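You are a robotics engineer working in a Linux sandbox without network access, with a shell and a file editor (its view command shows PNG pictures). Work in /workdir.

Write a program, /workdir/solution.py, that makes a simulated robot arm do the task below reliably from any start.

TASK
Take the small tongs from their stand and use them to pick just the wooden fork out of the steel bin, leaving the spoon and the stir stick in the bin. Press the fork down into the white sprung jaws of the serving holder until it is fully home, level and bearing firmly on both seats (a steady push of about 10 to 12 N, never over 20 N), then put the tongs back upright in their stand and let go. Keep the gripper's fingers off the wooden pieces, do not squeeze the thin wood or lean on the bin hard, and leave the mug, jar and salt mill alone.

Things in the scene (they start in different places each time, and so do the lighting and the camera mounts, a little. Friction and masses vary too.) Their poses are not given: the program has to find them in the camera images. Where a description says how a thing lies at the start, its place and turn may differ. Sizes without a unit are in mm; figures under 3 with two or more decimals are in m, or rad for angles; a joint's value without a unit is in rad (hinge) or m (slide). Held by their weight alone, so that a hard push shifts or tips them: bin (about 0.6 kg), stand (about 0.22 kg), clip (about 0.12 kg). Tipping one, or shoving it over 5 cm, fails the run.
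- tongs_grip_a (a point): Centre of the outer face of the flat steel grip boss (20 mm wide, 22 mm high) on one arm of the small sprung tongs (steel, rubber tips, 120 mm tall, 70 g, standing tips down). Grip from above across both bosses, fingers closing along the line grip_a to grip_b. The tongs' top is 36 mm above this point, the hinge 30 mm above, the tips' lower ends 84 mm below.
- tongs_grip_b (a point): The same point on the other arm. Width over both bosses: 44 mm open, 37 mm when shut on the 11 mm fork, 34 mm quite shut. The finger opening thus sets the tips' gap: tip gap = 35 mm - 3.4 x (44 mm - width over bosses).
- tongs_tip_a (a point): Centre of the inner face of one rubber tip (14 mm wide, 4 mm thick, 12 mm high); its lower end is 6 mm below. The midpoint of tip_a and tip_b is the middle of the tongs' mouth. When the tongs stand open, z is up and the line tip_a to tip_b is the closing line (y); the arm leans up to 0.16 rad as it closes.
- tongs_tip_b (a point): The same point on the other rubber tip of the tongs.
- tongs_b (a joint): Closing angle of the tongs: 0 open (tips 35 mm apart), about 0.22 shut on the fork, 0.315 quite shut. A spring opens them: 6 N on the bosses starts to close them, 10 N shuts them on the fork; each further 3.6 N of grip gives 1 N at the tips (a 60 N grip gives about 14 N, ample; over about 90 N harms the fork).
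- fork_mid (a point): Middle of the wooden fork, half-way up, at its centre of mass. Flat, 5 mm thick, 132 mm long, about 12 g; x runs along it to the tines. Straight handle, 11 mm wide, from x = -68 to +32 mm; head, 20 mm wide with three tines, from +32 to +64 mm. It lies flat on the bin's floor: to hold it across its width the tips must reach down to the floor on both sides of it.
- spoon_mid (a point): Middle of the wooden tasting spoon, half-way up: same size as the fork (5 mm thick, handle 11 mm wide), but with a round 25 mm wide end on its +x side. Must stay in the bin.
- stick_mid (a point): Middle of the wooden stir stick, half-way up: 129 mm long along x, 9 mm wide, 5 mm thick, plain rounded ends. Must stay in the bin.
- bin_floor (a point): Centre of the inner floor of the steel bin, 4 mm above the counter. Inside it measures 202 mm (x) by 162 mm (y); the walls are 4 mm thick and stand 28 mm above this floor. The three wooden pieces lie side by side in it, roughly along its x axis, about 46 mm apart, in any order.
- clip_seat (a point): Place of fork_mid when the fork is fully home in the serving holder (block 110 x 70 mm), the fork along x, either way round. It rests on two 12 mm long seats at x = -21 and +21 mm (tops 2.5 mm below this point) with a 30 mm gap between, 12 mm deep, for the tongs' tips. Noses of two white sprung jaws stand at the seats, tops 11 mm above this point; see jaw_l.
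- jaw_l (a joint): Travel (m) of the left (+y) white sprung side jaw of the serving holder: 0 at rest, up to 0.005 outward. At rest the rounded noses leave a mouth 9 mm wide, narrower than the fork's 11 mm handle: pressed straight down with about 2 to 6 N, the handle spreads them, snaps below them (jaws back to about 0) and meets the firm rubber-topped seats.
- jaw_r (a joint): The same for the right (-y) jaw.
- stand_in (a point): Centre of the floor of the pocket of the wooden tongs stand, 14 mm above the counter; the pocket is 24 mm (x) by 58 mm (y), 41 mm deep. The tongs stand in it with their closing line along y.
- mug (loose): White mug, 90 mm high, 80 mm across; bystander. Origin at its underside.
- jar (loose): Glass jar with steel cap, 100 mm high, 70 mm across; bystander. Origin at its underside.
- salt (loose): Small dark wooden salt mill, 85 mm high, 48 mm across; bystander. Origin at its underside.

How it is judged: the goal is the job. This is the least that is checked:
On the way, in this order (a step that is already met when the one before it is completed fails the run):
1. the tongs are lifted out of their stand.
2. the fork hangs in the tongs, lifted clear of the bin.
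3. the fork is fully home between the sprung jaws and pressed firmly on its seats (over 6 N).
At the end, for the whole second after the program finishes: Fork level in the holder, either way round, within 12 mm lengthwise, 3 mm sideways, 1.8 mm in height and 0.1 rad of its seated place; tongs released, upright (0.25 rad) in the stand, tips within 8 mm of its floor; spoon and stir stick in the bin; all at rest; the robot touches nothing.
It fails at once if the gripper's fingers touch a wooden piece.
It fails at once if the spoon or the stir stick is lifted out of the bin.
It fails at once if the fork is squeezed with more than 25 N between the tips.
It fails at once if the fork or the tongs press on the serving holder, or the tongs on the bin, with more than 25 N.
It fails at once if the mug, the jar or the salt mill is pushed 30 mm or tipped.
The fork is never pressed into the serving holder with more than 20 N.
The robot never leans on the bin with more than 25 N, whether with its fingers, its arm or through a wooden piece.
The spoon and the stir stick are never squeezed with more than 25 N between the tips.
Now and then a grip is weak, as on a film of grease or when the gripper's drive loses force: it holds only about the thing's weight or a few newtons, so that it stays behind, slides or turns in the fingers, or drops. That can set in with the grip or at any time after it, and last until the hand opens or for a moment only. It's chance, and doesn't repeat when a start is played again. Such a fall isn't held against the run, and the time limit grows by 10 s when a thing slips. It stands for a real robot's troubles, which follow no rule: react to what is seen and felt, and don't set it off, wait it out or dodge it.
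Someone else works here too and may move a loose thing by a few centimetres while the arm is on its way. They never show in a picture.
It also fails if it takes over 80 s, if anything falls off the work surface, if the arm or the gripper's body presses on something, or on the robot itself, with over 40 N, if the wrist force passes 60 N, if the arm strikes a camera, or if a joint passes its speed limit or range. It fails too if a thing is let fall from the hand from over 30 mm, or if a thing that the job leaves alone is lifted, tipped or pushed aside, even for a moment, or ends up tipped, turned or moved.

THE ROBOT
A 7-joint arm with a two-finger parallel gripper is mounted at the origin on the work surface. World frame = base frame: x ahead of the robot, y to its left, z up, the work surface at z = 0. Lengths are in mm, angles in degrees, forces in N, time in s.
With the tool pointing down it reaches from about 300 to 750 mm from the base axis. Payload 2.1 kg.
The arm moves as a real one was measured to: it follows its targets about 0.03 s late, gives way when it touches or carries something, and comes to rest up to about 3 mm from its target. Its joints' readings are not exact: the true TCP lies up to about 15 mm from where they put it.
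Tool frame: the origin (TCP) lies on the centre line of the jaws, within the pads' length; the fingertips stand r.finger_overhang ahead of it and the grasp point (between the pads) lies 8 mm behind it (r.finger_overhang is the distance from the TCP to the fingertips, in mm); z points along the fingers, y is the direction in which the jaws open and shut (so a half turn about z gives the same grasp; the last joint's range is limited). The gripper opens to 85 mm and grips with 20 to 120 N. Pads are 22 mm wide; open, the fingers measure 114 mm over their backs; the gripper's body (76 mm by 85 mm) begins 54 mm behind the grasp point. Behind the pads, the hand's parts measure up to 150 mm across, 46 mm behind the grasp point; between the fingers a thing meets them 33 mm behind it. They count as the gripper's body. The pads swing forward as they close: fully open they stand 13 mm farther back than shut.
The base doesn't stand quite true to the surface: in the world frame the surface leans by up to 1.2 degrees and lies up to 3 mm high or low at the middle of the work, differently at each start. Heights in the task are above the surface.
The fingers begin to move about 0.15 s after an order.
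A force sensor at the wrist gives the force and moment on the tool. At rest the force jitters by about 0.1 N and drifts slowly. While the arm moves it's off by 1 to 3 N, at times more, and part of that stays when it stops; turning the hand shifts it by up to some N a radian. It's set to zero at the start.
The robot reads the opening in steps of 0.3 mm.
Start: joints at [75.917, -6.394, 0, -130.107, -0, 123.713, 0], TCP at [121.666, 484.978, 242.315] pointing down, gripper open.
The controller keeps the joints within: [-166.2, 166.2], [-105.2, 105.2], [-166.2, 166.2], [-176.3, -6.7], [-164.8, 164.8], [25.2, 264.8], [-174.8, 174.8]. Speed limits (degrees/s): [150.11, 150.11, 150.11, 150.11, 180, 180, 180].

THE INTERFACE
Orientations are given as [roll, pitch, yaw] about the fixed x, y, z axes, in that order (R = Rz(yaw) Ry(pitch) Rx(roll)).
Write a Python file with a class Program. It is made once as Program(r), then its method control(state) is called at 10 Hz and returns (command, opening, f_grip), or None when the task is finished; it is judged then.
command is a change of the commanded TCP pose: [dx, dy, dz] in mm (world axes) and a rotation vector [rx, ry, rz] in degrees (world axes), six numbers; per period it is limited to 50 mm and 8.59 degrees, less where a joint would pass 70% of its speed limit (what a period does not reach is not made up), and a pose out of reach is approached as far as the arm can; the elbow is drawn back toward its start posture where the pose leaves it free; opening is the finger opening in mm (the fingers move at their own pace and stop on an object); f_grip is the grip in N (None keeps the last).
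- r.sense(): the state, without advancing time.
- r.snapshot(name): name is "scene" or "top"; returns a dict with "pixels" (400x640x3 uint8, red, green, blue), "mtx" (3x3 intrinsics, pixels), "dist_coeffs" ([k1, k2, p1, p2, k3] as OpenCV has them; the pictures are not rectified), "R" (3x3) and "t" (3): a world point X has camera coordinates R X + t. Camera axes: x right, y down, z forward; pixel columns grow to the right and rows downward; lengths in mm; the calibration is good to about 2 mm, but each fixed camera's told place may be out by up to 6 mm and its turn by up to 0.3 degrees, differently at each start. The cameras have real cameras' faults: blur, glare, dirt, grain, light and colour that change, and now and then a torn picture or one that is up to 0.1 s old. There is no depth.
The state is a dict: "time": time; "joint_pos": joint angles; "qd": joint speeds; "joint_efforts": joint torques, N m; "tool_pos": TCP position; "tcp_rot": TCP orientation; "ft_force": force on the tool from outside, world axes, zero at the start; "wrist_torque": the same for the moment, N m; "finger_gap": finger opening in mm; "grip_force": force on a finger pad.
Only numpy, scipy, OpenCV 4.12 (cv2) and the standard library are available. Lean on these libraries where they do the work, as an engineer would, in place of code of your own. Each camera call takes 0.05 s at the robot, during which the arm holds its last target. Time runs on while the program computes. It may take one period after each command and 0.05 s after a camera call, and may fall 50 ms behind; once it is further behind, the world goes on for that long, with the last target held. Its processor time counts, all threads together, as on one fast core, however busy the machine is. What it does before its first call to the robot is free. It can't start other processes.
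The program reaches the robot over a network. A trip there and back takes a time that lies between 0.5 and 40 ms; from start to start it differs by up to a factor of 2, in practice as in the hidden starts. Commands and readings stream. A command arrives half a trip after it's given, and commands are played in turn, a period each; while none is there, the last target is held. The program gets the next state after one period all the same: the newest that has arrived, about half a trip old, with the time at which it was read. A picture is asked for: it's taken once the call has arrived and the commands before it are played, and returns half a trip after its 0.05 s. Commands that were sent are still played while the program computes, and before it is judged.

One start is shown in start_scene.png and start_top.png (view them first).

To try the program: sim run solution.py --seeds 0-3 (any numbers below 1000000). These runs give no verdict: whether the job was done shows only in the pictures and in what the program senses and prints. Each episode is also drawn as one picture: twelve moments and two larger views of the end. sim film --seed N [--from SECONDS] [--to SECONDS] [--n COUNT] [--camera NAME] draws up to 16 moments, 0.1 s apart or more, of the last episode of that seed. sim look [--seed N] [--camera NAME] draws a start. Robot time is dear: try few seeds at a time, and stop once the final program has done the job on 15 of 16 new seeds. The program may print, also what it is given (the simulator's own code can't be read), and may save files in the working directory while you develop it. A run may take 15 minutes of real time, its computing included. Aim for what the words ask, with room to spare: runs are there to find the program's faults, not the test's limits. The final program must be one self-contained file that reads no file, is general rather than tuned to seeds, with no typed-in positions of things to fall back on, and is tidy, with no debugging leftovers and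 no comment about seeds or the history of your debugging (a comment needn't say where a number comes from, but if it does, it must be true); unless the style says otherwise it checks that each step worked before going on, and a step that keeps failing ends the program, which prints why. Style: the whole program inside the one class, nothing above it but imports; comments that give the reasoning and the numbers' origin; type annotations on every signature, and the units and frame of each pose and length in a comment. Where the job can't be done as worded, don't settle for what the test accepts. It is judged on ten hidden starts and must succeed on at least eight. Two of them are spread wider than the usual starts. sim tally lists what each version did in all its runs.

View /workdir/start_scene.png

View /workdir/start_top.png

```bash
cd /workdir; ls -la; sim --help; sim run --help; sim look --help; sim film --help; nproc; python3 -V; python3 -c "import cv2,scipy,numpy;print(cv2.__version__,scipy.__version__,numpy.__version__)"; pip list 2>/dev/null
```

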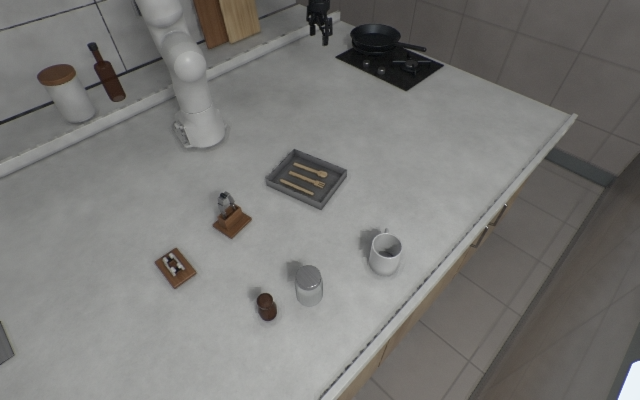

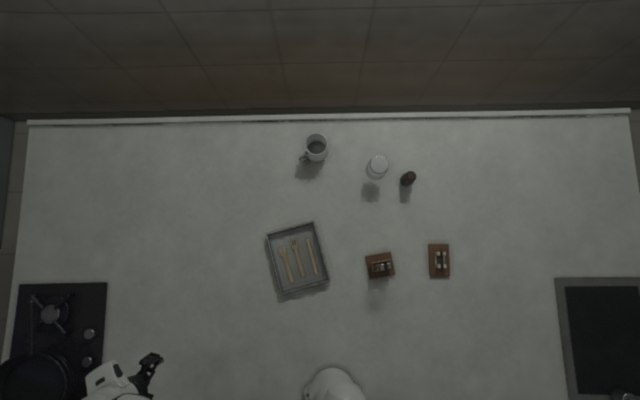

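```text
total 500
drwxr-xr-x  3 agent agent   4096 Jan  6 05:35 .
drwxr-xr-x 23 root  root    4096 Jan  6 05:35 ..
drwxr-xr-x  2 agent agent   4096 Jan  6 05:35 pics
-rw-r--r--  1 agent agent 284905 Jan  1  1970 start_scene.png
-rw-r--r--  1 agent agent 210186 Jan  1  1970 start_top.png
usage: sim [-h] {run,look,film,tally} ...

positional arguments:
  {run,look,film,tally}

options:
  -h, --help            show this help message and exit
usage: sim run [-h] [--seeds SEEDS] [--film] program

positional arguments:
  program

options:
  -h, --help     show this help message and exit
  --seeds SEEDS
  --film
usage: sim look [-h] [--seed SEED] [--camera CAMERA]

options:
  -h, --help       show this help message and exit
  --seed SEED
  --camera CAMERA
usage: sim film [-h] [--seed SEED] [--from START] [--to STOP] [--n N]
                [--camera CAMERA]

options:
  -h, --help       show this help message and exit
  --seed SEED
  --from START
  --to STOP
  --n N
  --camera CAMERA
4
Python 3.13.15
4.12.0 1.16.1 2.3.5
```

```bash
cd /workdir; mkdir -p dev data; cat > dev/grab.py <<'E'
import numpy as np, pickle, time, os
class Program:
    def __init__(s,r):
        s.r=r
        print([a for a in dir(r) if not a.startswith('_')], r.finger_overhang)
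        st=r.sense(); print(st)
        d={'st':st}
        for c in('scene','top'):
            d[c]=[r.snapshot(c) for i in range(8)]
            print({k:v for k,v in d[c][0].items() if k!='pixels'})
        n=len(os.listdir('/workdir/data'))
        pickle.dump(d,open(f'/workdir/data/g{time.time_ns()}.pkl','wb'))
        print(r.sense()['time'])
    def control(s,st): return None
E
sim run dev/grab.py --seeds 0-1; ls data pics
```

```text
seed 0: ran (2.18 s)
  peaks (forces smoothed over 0.04 s; joint_speed as a share of its limit): {'wrist_N': 0.02, 'joint_speed': 0.0}
  printed:
    ['PlanningError', 'finger_overhang', 'sense', 'snapshot'] 11.0
    {'time': 0.0, 'joint_pos': array([ 7.59071369e+01, -6.44318469e+00,  1.13749949e-04, -1.30248972e+02,
           -3.74236055e-03,  1.23738588e+02,  1.16483038e-04]), 'qd': array([-0.13299033, -0.06159441, -0.09312376,  0.0140219 ,  0.07399258,
            0.19103926,  0.02590328]), 'joint_efforts': array([-2.00149715e-02, -2.74458476e+01, -1.21635480e-01,  2.35329404e+01,
            6.57875620e-01,  2.56907230e+00,  1.00974568e-01]), 'tool_pos': array([121.55754218, 484.15309503, 241.66081408]), 'tcp_rot': array([1.79996877e+02, 6.71990390e-02, 7.59092120e+01]), 'ft_force': array([0., 0., 0.]), 'wrist_torque': array([-0.00225132, -0.00145624, -0.00338634]), 'grip_force': 0.0, 'finger_gap': 85.39999999999999}
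    {'mtx': array([[361.48333333,   0.        , 319.04166667],
           [  0.        , 361.06666667, 198.56666667],
           [  0.        ,   0.        ,   1.        ]]), 'dist_coeffs': array([-0.05472,  0.0615 ,  0.0004 ,  0.00075, -0.02051]), 'R': array([[ 0.70185578,  0.71222455,  0.01160389],
           [ 0.54845204, -0.52992924, -0.64681942],
           [-0.45453143,  0.46033813, -0.7625549 ]]), 't': array([-421.45898665, -265.07752634, 1375.00802988])}
    {'mtx': array([[365.28888889,   0.        , 319.5       ],
           [  0.        , 365.28888889, 199.5       ],
           [  0.        ,   0.        ,   1.        ]]), 'dist_coeffs': array([-0.05,  0.06,  0.  ,  0.  ,  0.  ]), 'R': array([[ 0.01097714, -0.9998814 , -0.01080223],
           [-0.9889634 , -0.00925976, -0.14787036],
           [ 0.1477528 ,  0.0123062 , -0.98894776]]), 't': array([-8.48803289e-01,  6.14451259e+02,  1.19146035e+03])}
    0.8833
seed 1: ran (2.19 s)
  peaks (forces smoothed over 0.04 s; joint_speed as a share of its limit): {'wrist_N': 0.03, 'joint_speed': 0.0}
  printed:
    ['PlanningError', 'finger_overhang', 'sense', 'snapshot'] 11.0
    {'time': 0.0, 'joint_pos': array([ 7.59098845e+01, -6.44293240e+00, -3.32489103e-04, -1.30248864e+02,
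           -3.80888470e-03,  1.23738740e+02, -3.16596403e-05]), 'qd': array([-0.10604439, -0.0248666 ,  0.1265432 ,  0.08779309,  0.07769237,
            0.10253916,  0.0691035 ]), 'joint_efforts': array([ -0.38957984, -27.02107012,  -0.51646344,  23.69202676,
             0.6746749 ,   2.60807786,   0.10310166]), 'tool_pos': array([121.5384582 , 484.15901509, 241.65970239]), 'tcp_rot': array([1.79996872e+02, 6.71912072e-02, 7.59117013e+01]), 'ft_force': array([0., 0., 0.]), 'wrist_torque': array([ 0.00334167, -0.0076456 ,  0.00226203]), 'grip_force': 0.0, 'finger_gap': 85.39999999999999}
    {'mtx': array([[361.48333333,   0.        , 319.04166667],
           [  0.        , 361.06666667, 198.56666667],
           [  0.        ,   0.        ,   1.        ]]), 'dist_coeffs': array([-0.05472,  0.0615 ,  0.0004 ,  0.00075, -0.02051]), 'R': array([[ 0.72814076,  0.68500043, -0.02419604],
           [ 0.52830274, -0.58336546, -0.61691244],
           [-0.43670042,  0.43641626, -0.78665977]]), 't': array([-451.37654384, -278.39485749, 1348.46321736])}
    {'mtx': array([[365.28888889,   0.        , 319.5       ],
           [  0.        , 365.28888889, 199.5       ],
           [  0.        ,   0.        ,   1.        ]]), 'dist_coeffs': array([-0.05,  0.06,  0.  ,  0.  ,  0.  ]), 'R': array([[ 0.0146351 , -0.99953741,  0.02666056],
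           [-0.99055236, -0.01812923, -0.13593145],
           [ 0.13635191, -0.02441931, -0.99035946]]), 't': array([ -13.61873464,  617.51842761, 1178.09683533])}
    0.8917
2 run
data:
g1799213733713084012.pkl
g1799213733746144621.pkl

pics:
```

```bash
cd /workdir; rm data/*; sed -i 's/^        print.*//; s/; print(st)//; s/^            print.*//' dev/grab.py; for i in $(seq 0 11); do sim run dev/grab.py --seeds $i >/dev/null; mv data/g1*.pkl data/s$i.pkl; done; ls data pics . ; cat > dev/lib.py <<'E'
import numpy as np, pickle, cv2
def load(n): return pickle.load(open(f'/workdir/data/{n}.pkl','rb'))
def proj(c,X):
    X=np.asarray(X,float).reshape(-1,3)
    return cv2.projectPoints(X,cv2.Rodrigues(c['R'])[0],c['t'],c['mtx'],c['dist_coeffs'])[0].reshape(-1,2)
def stack(l): return np.median([s['pixels'] for s in l],0).astype(np.float32)
def ortho(c,img,x0,x1,y0,y1,z,res=1.):
    xs=np.arange(x1,x0,-res); ys=np.arange(y1,y0,-res)
    Y,X=np.meshgrid(ys,xs)
    uv=proj(c,np.c_[X.ravel(),Y.ravel(),np.full(X.size,z)]).reshape(*X.shape,2).astype(np.float32)
    return cv2.remap(img,uv[...,0],uv[...,1],cv2.INTER_CUBIC)
E
cat > dev/v1.py <<'E'
from lib import *
for g in range(2):
  rows=[]
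  for i in range(g*6,g*6+6):
    d=load(f's{i}')
    r=[]
    for c in('top','scene'):
        o=ortho(d[c][0],stack(d[c]),250,850,-450,300,0,1.6)
        r.append(np.clip(o*170/np.median(o),0,255))
    rows.append(np.hstack(r))
  cv2.imwrite(f'/workdir/pics/o{g}.png',np.vstack([np.hstack(rows[k:k+2]) for k in(0,2,4)])[...,::-1])
E
cd dev; python3 v1.py
```

View /workdir/pics/o0.png

View /workdir/pics/o1.png

```text
.:
data
dev
pics
start_scene.png
start_top.png

data:
s0.pkl
s1.pkl
s10.pkl
s11.pkl
s2.pkl
s3.pkl
s4.pkl
s5.pkl
s6.pkl
s7.pkl
s8.pkl
s9.pkl

pics:
[ WARN:0@1.622] global loadsave.cpp:1063 imwrite_ Unsupported depth image for selected encoder is fallbacked to CV_8U.
```

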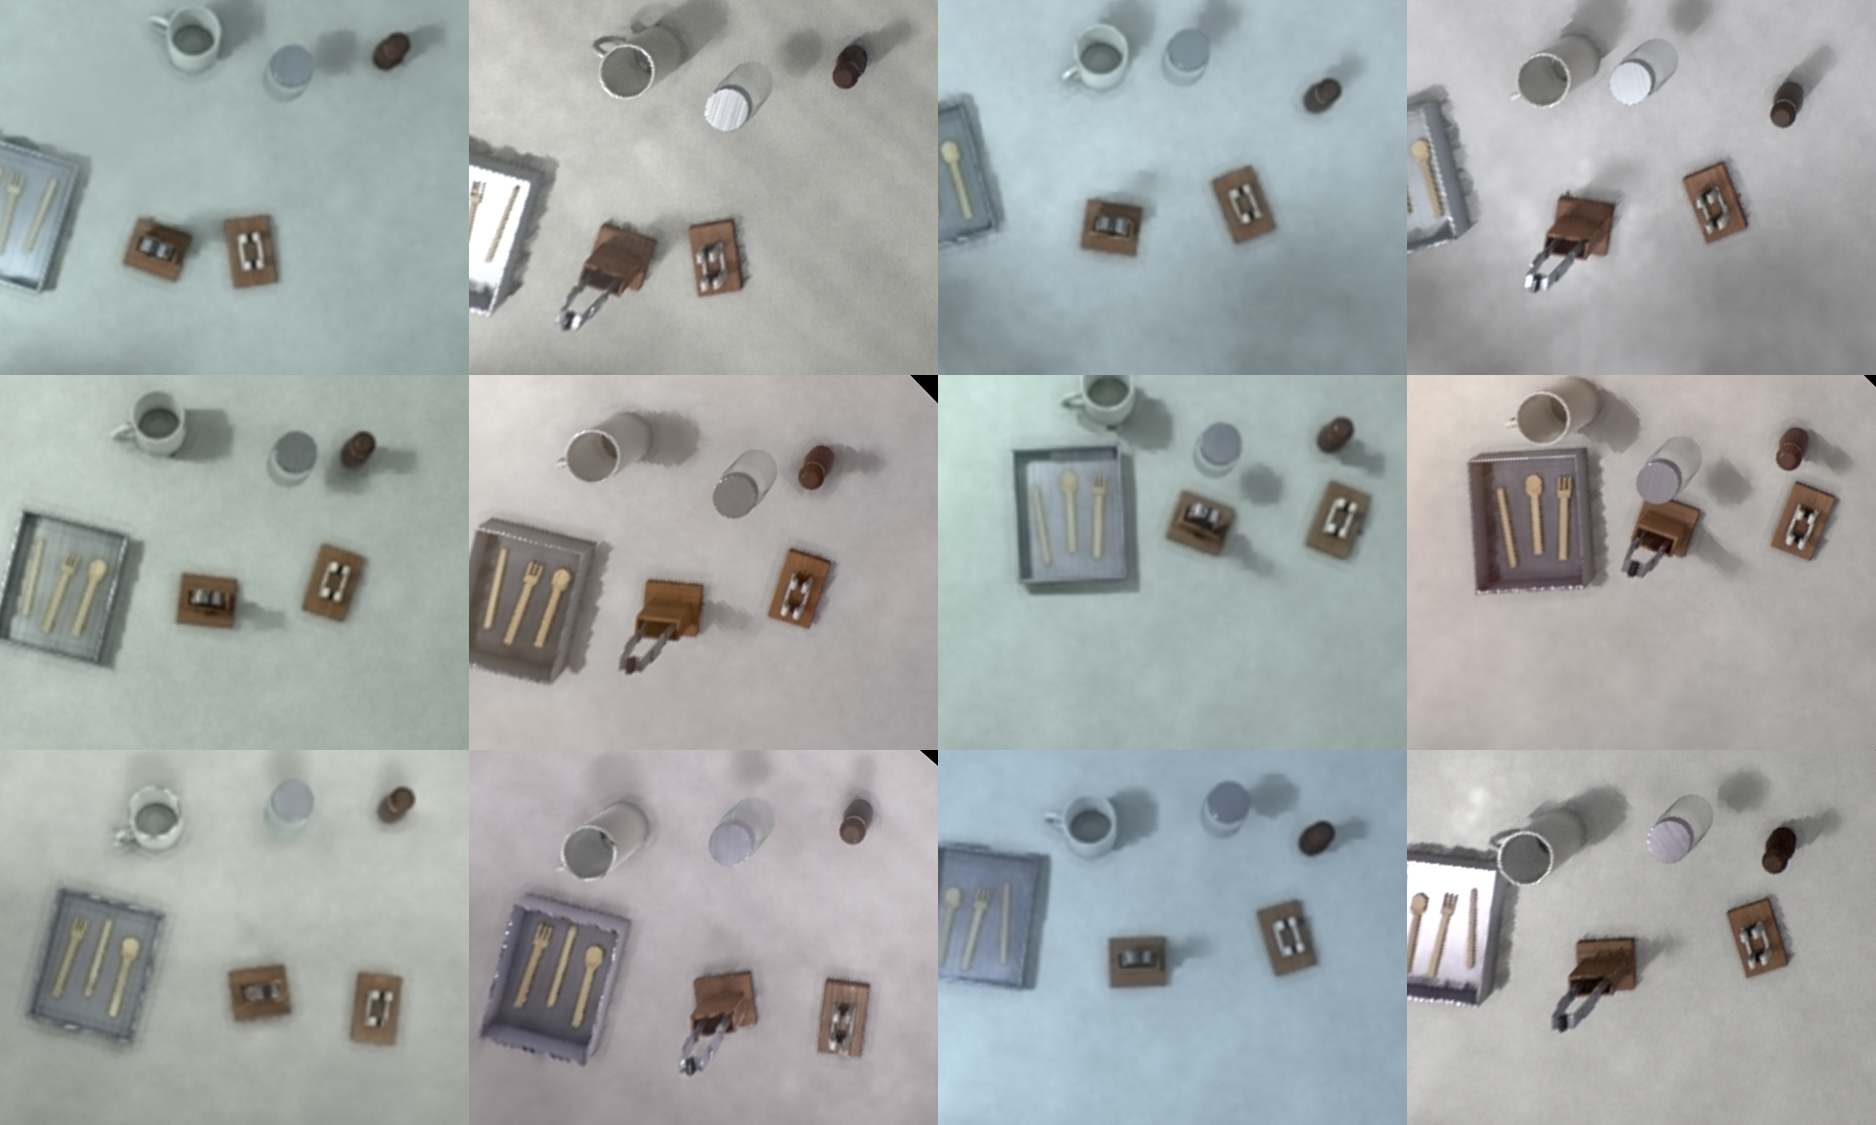

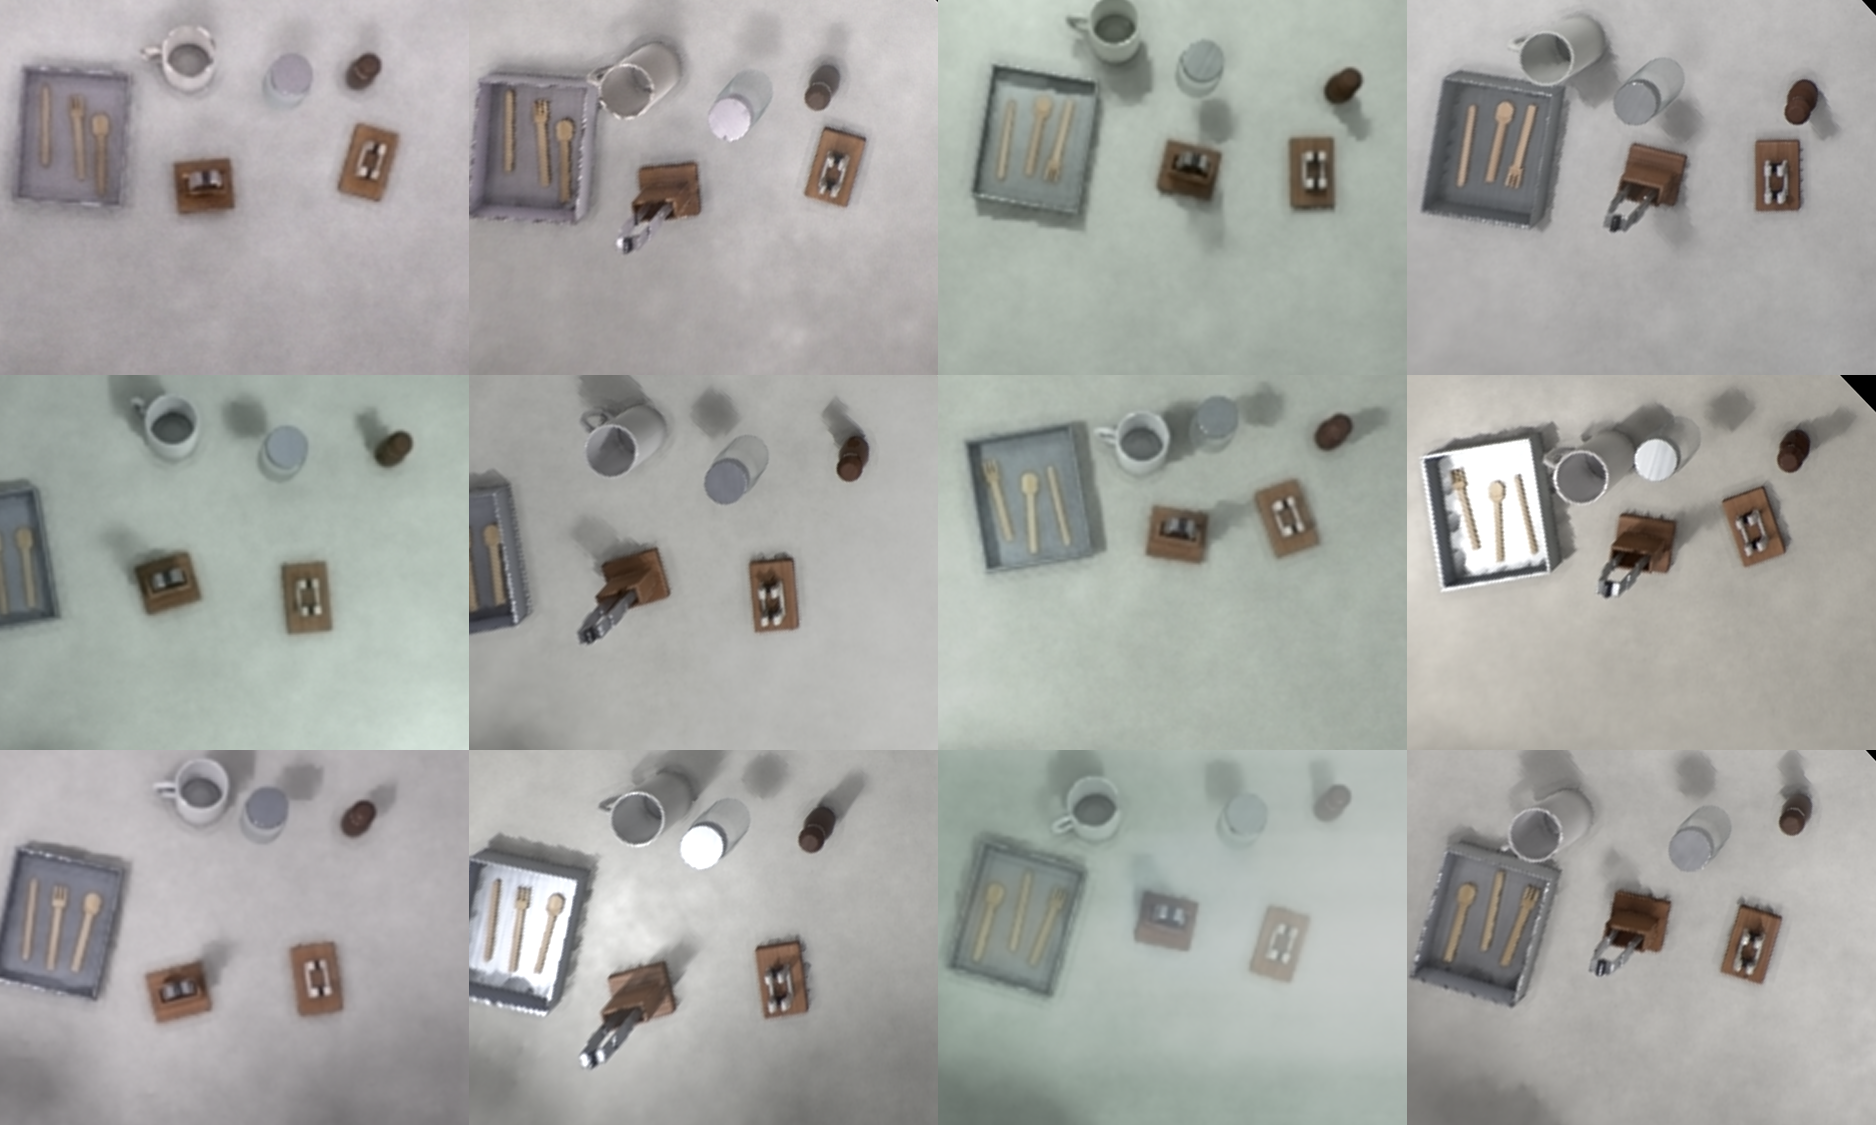

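```bash
cd /workdir; sim look --seed 2 --camera foo; sim look --seed 2; cat > dev/v2.py <<'E'
from lib import *
import sys
rows=[]
for i,P in ((2,[(510,180),(490,-35),(520,-235)]),(3,[(620,180),(620,-25),(620,-245)]),(7,[(630,150),(580,-105),(570,-300)])):
    d=load(f's{i}')
    r=[]
    for c in('top','scene'):
      im=stack(d[c]); im=im*170/np.median(im[100:300,200:440],axis=(0,1))
      for p in P:
        u,v=proj(d[c][0],[*p,30])[0].astype(int)
        h=45 if p[1]>100 else 30
        r.append(cv2.resize(np.clip(im[v-h:v+h,u-h:u+h],0,255),(330,330),interpolation=cv2.INTER_CUBIC))
    rows.append(np.hstack(r))
cv2.imwrite('/workdir/pics/z.png',np.clip(np.vstack(rows)[...,::-1],0,255).astype('u1'))
d=load('s2')
for c in('top','scene'):
  a=np.array([s['pixels'] for s in d[c]]).astype(float)
  print(a.std(0).mean(),a.mean((1,2)), -d[c][0]['R'].T@d[c][0]['t'])
E
cd dev; python3 v2.py; ls ../pics ..
```

View /workdir/pics/z.png

```text
picture: /workdir/pics/look_2.png
2.0532698408746306 [[85.46585937 91.23446094 86.11005078]
 [85.27560547 91.02107031 85.91540625]
 [85.46962109 91.24998047 86.10657031]
 [85.25522656 90.99916016 85.88305469]
 [85.47041016 91.23575781 86.08058984]
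 [85.33429688 91.10137109 85.98659766]
 [85.40486719 91.17045703 86.03614844]
 [85.29905078 91.04075781 85.92869531]] [ 423.96550712  -21.00805458 1248.13681881]
2.6438722775957286 [[131.76264844 128.83728516 125.89429687]
 [126.37086719 123.54751172 120.71140234]
 [127.43942187 124.59685156 121.74015625]
 [126.45717969 123.63201953 120.797875  ]
 [125.83233203 123.02094531 120.197625  ]
 [126.34570312 123.52192969 120.68536328]
 [126.85697656 124.0264375  121.18329297]
 [130.42101562 127.51832812 124.60280859]] [1035.29117422 -449.34537444  873.92196562]
..:
data
dev
pics
start_scene.png
start_top.png

../pics:
look_2.png
o0.png
o1.png
z.png
refused: cameras: scene, top
```

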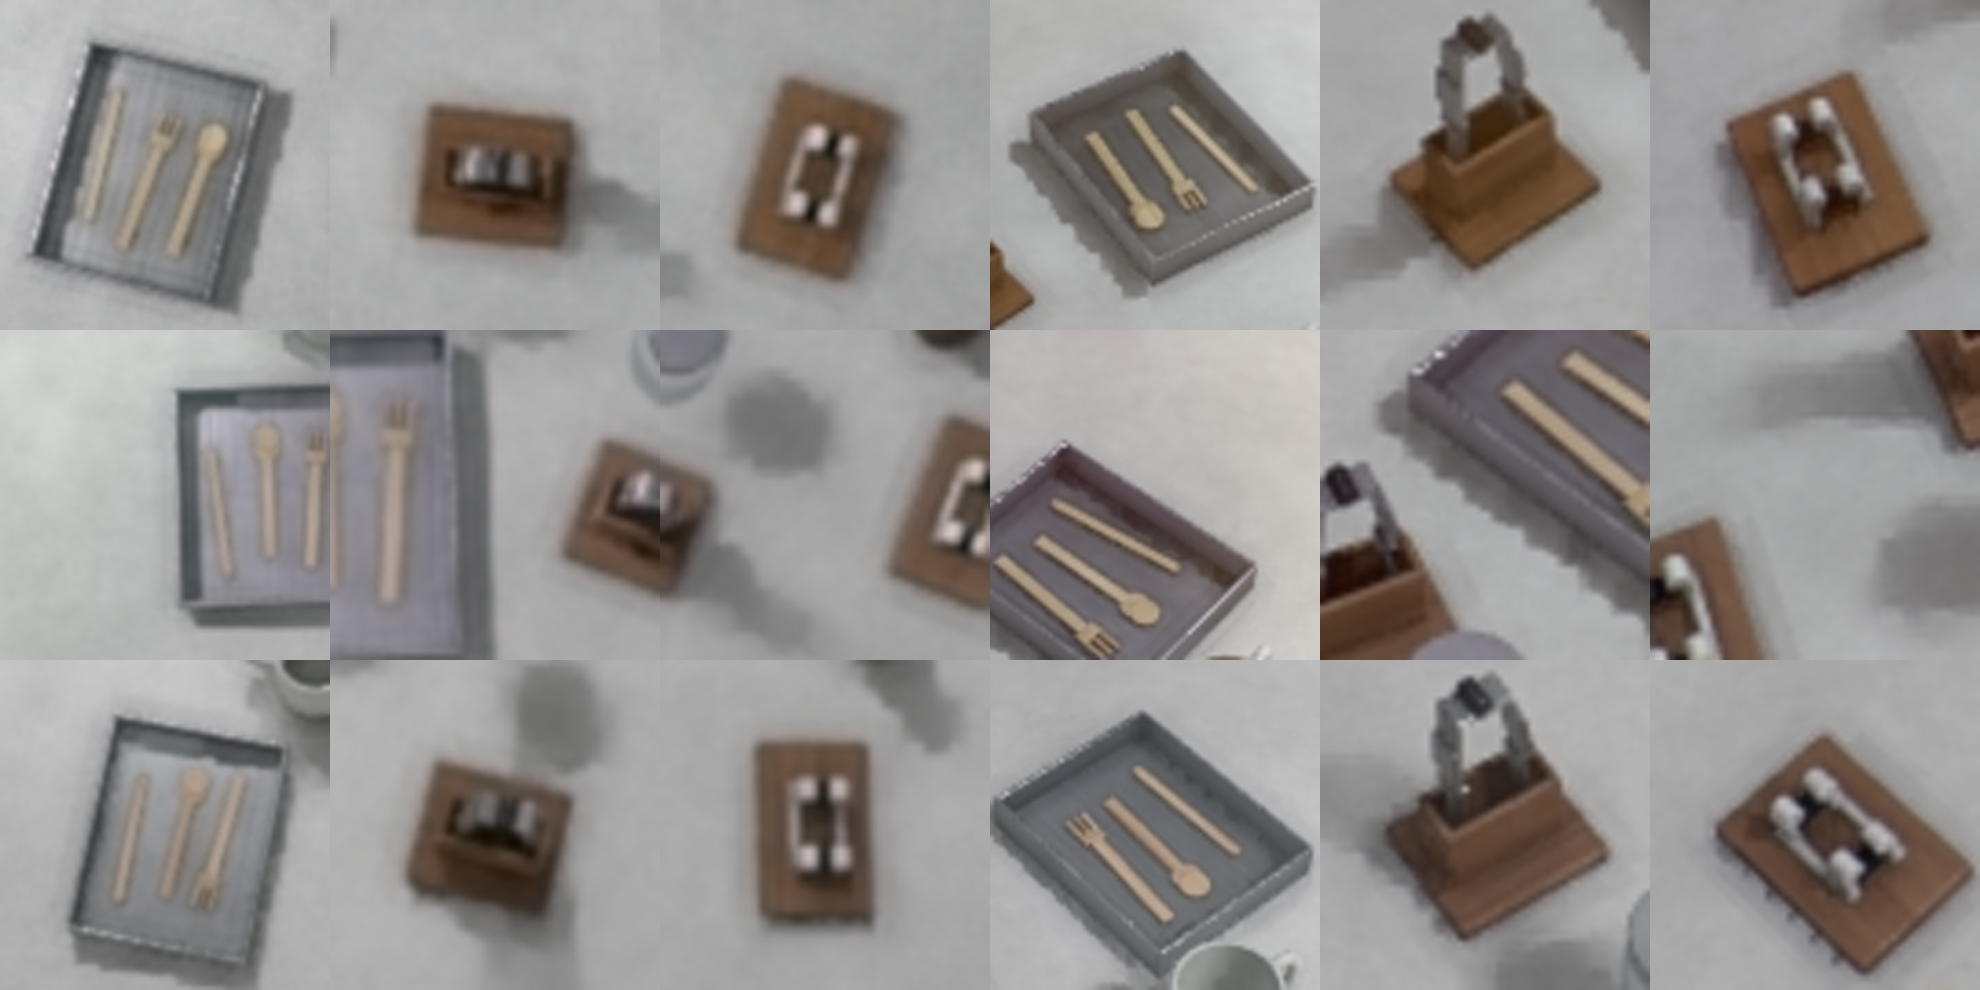

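View /workdir/pics/look_2.png

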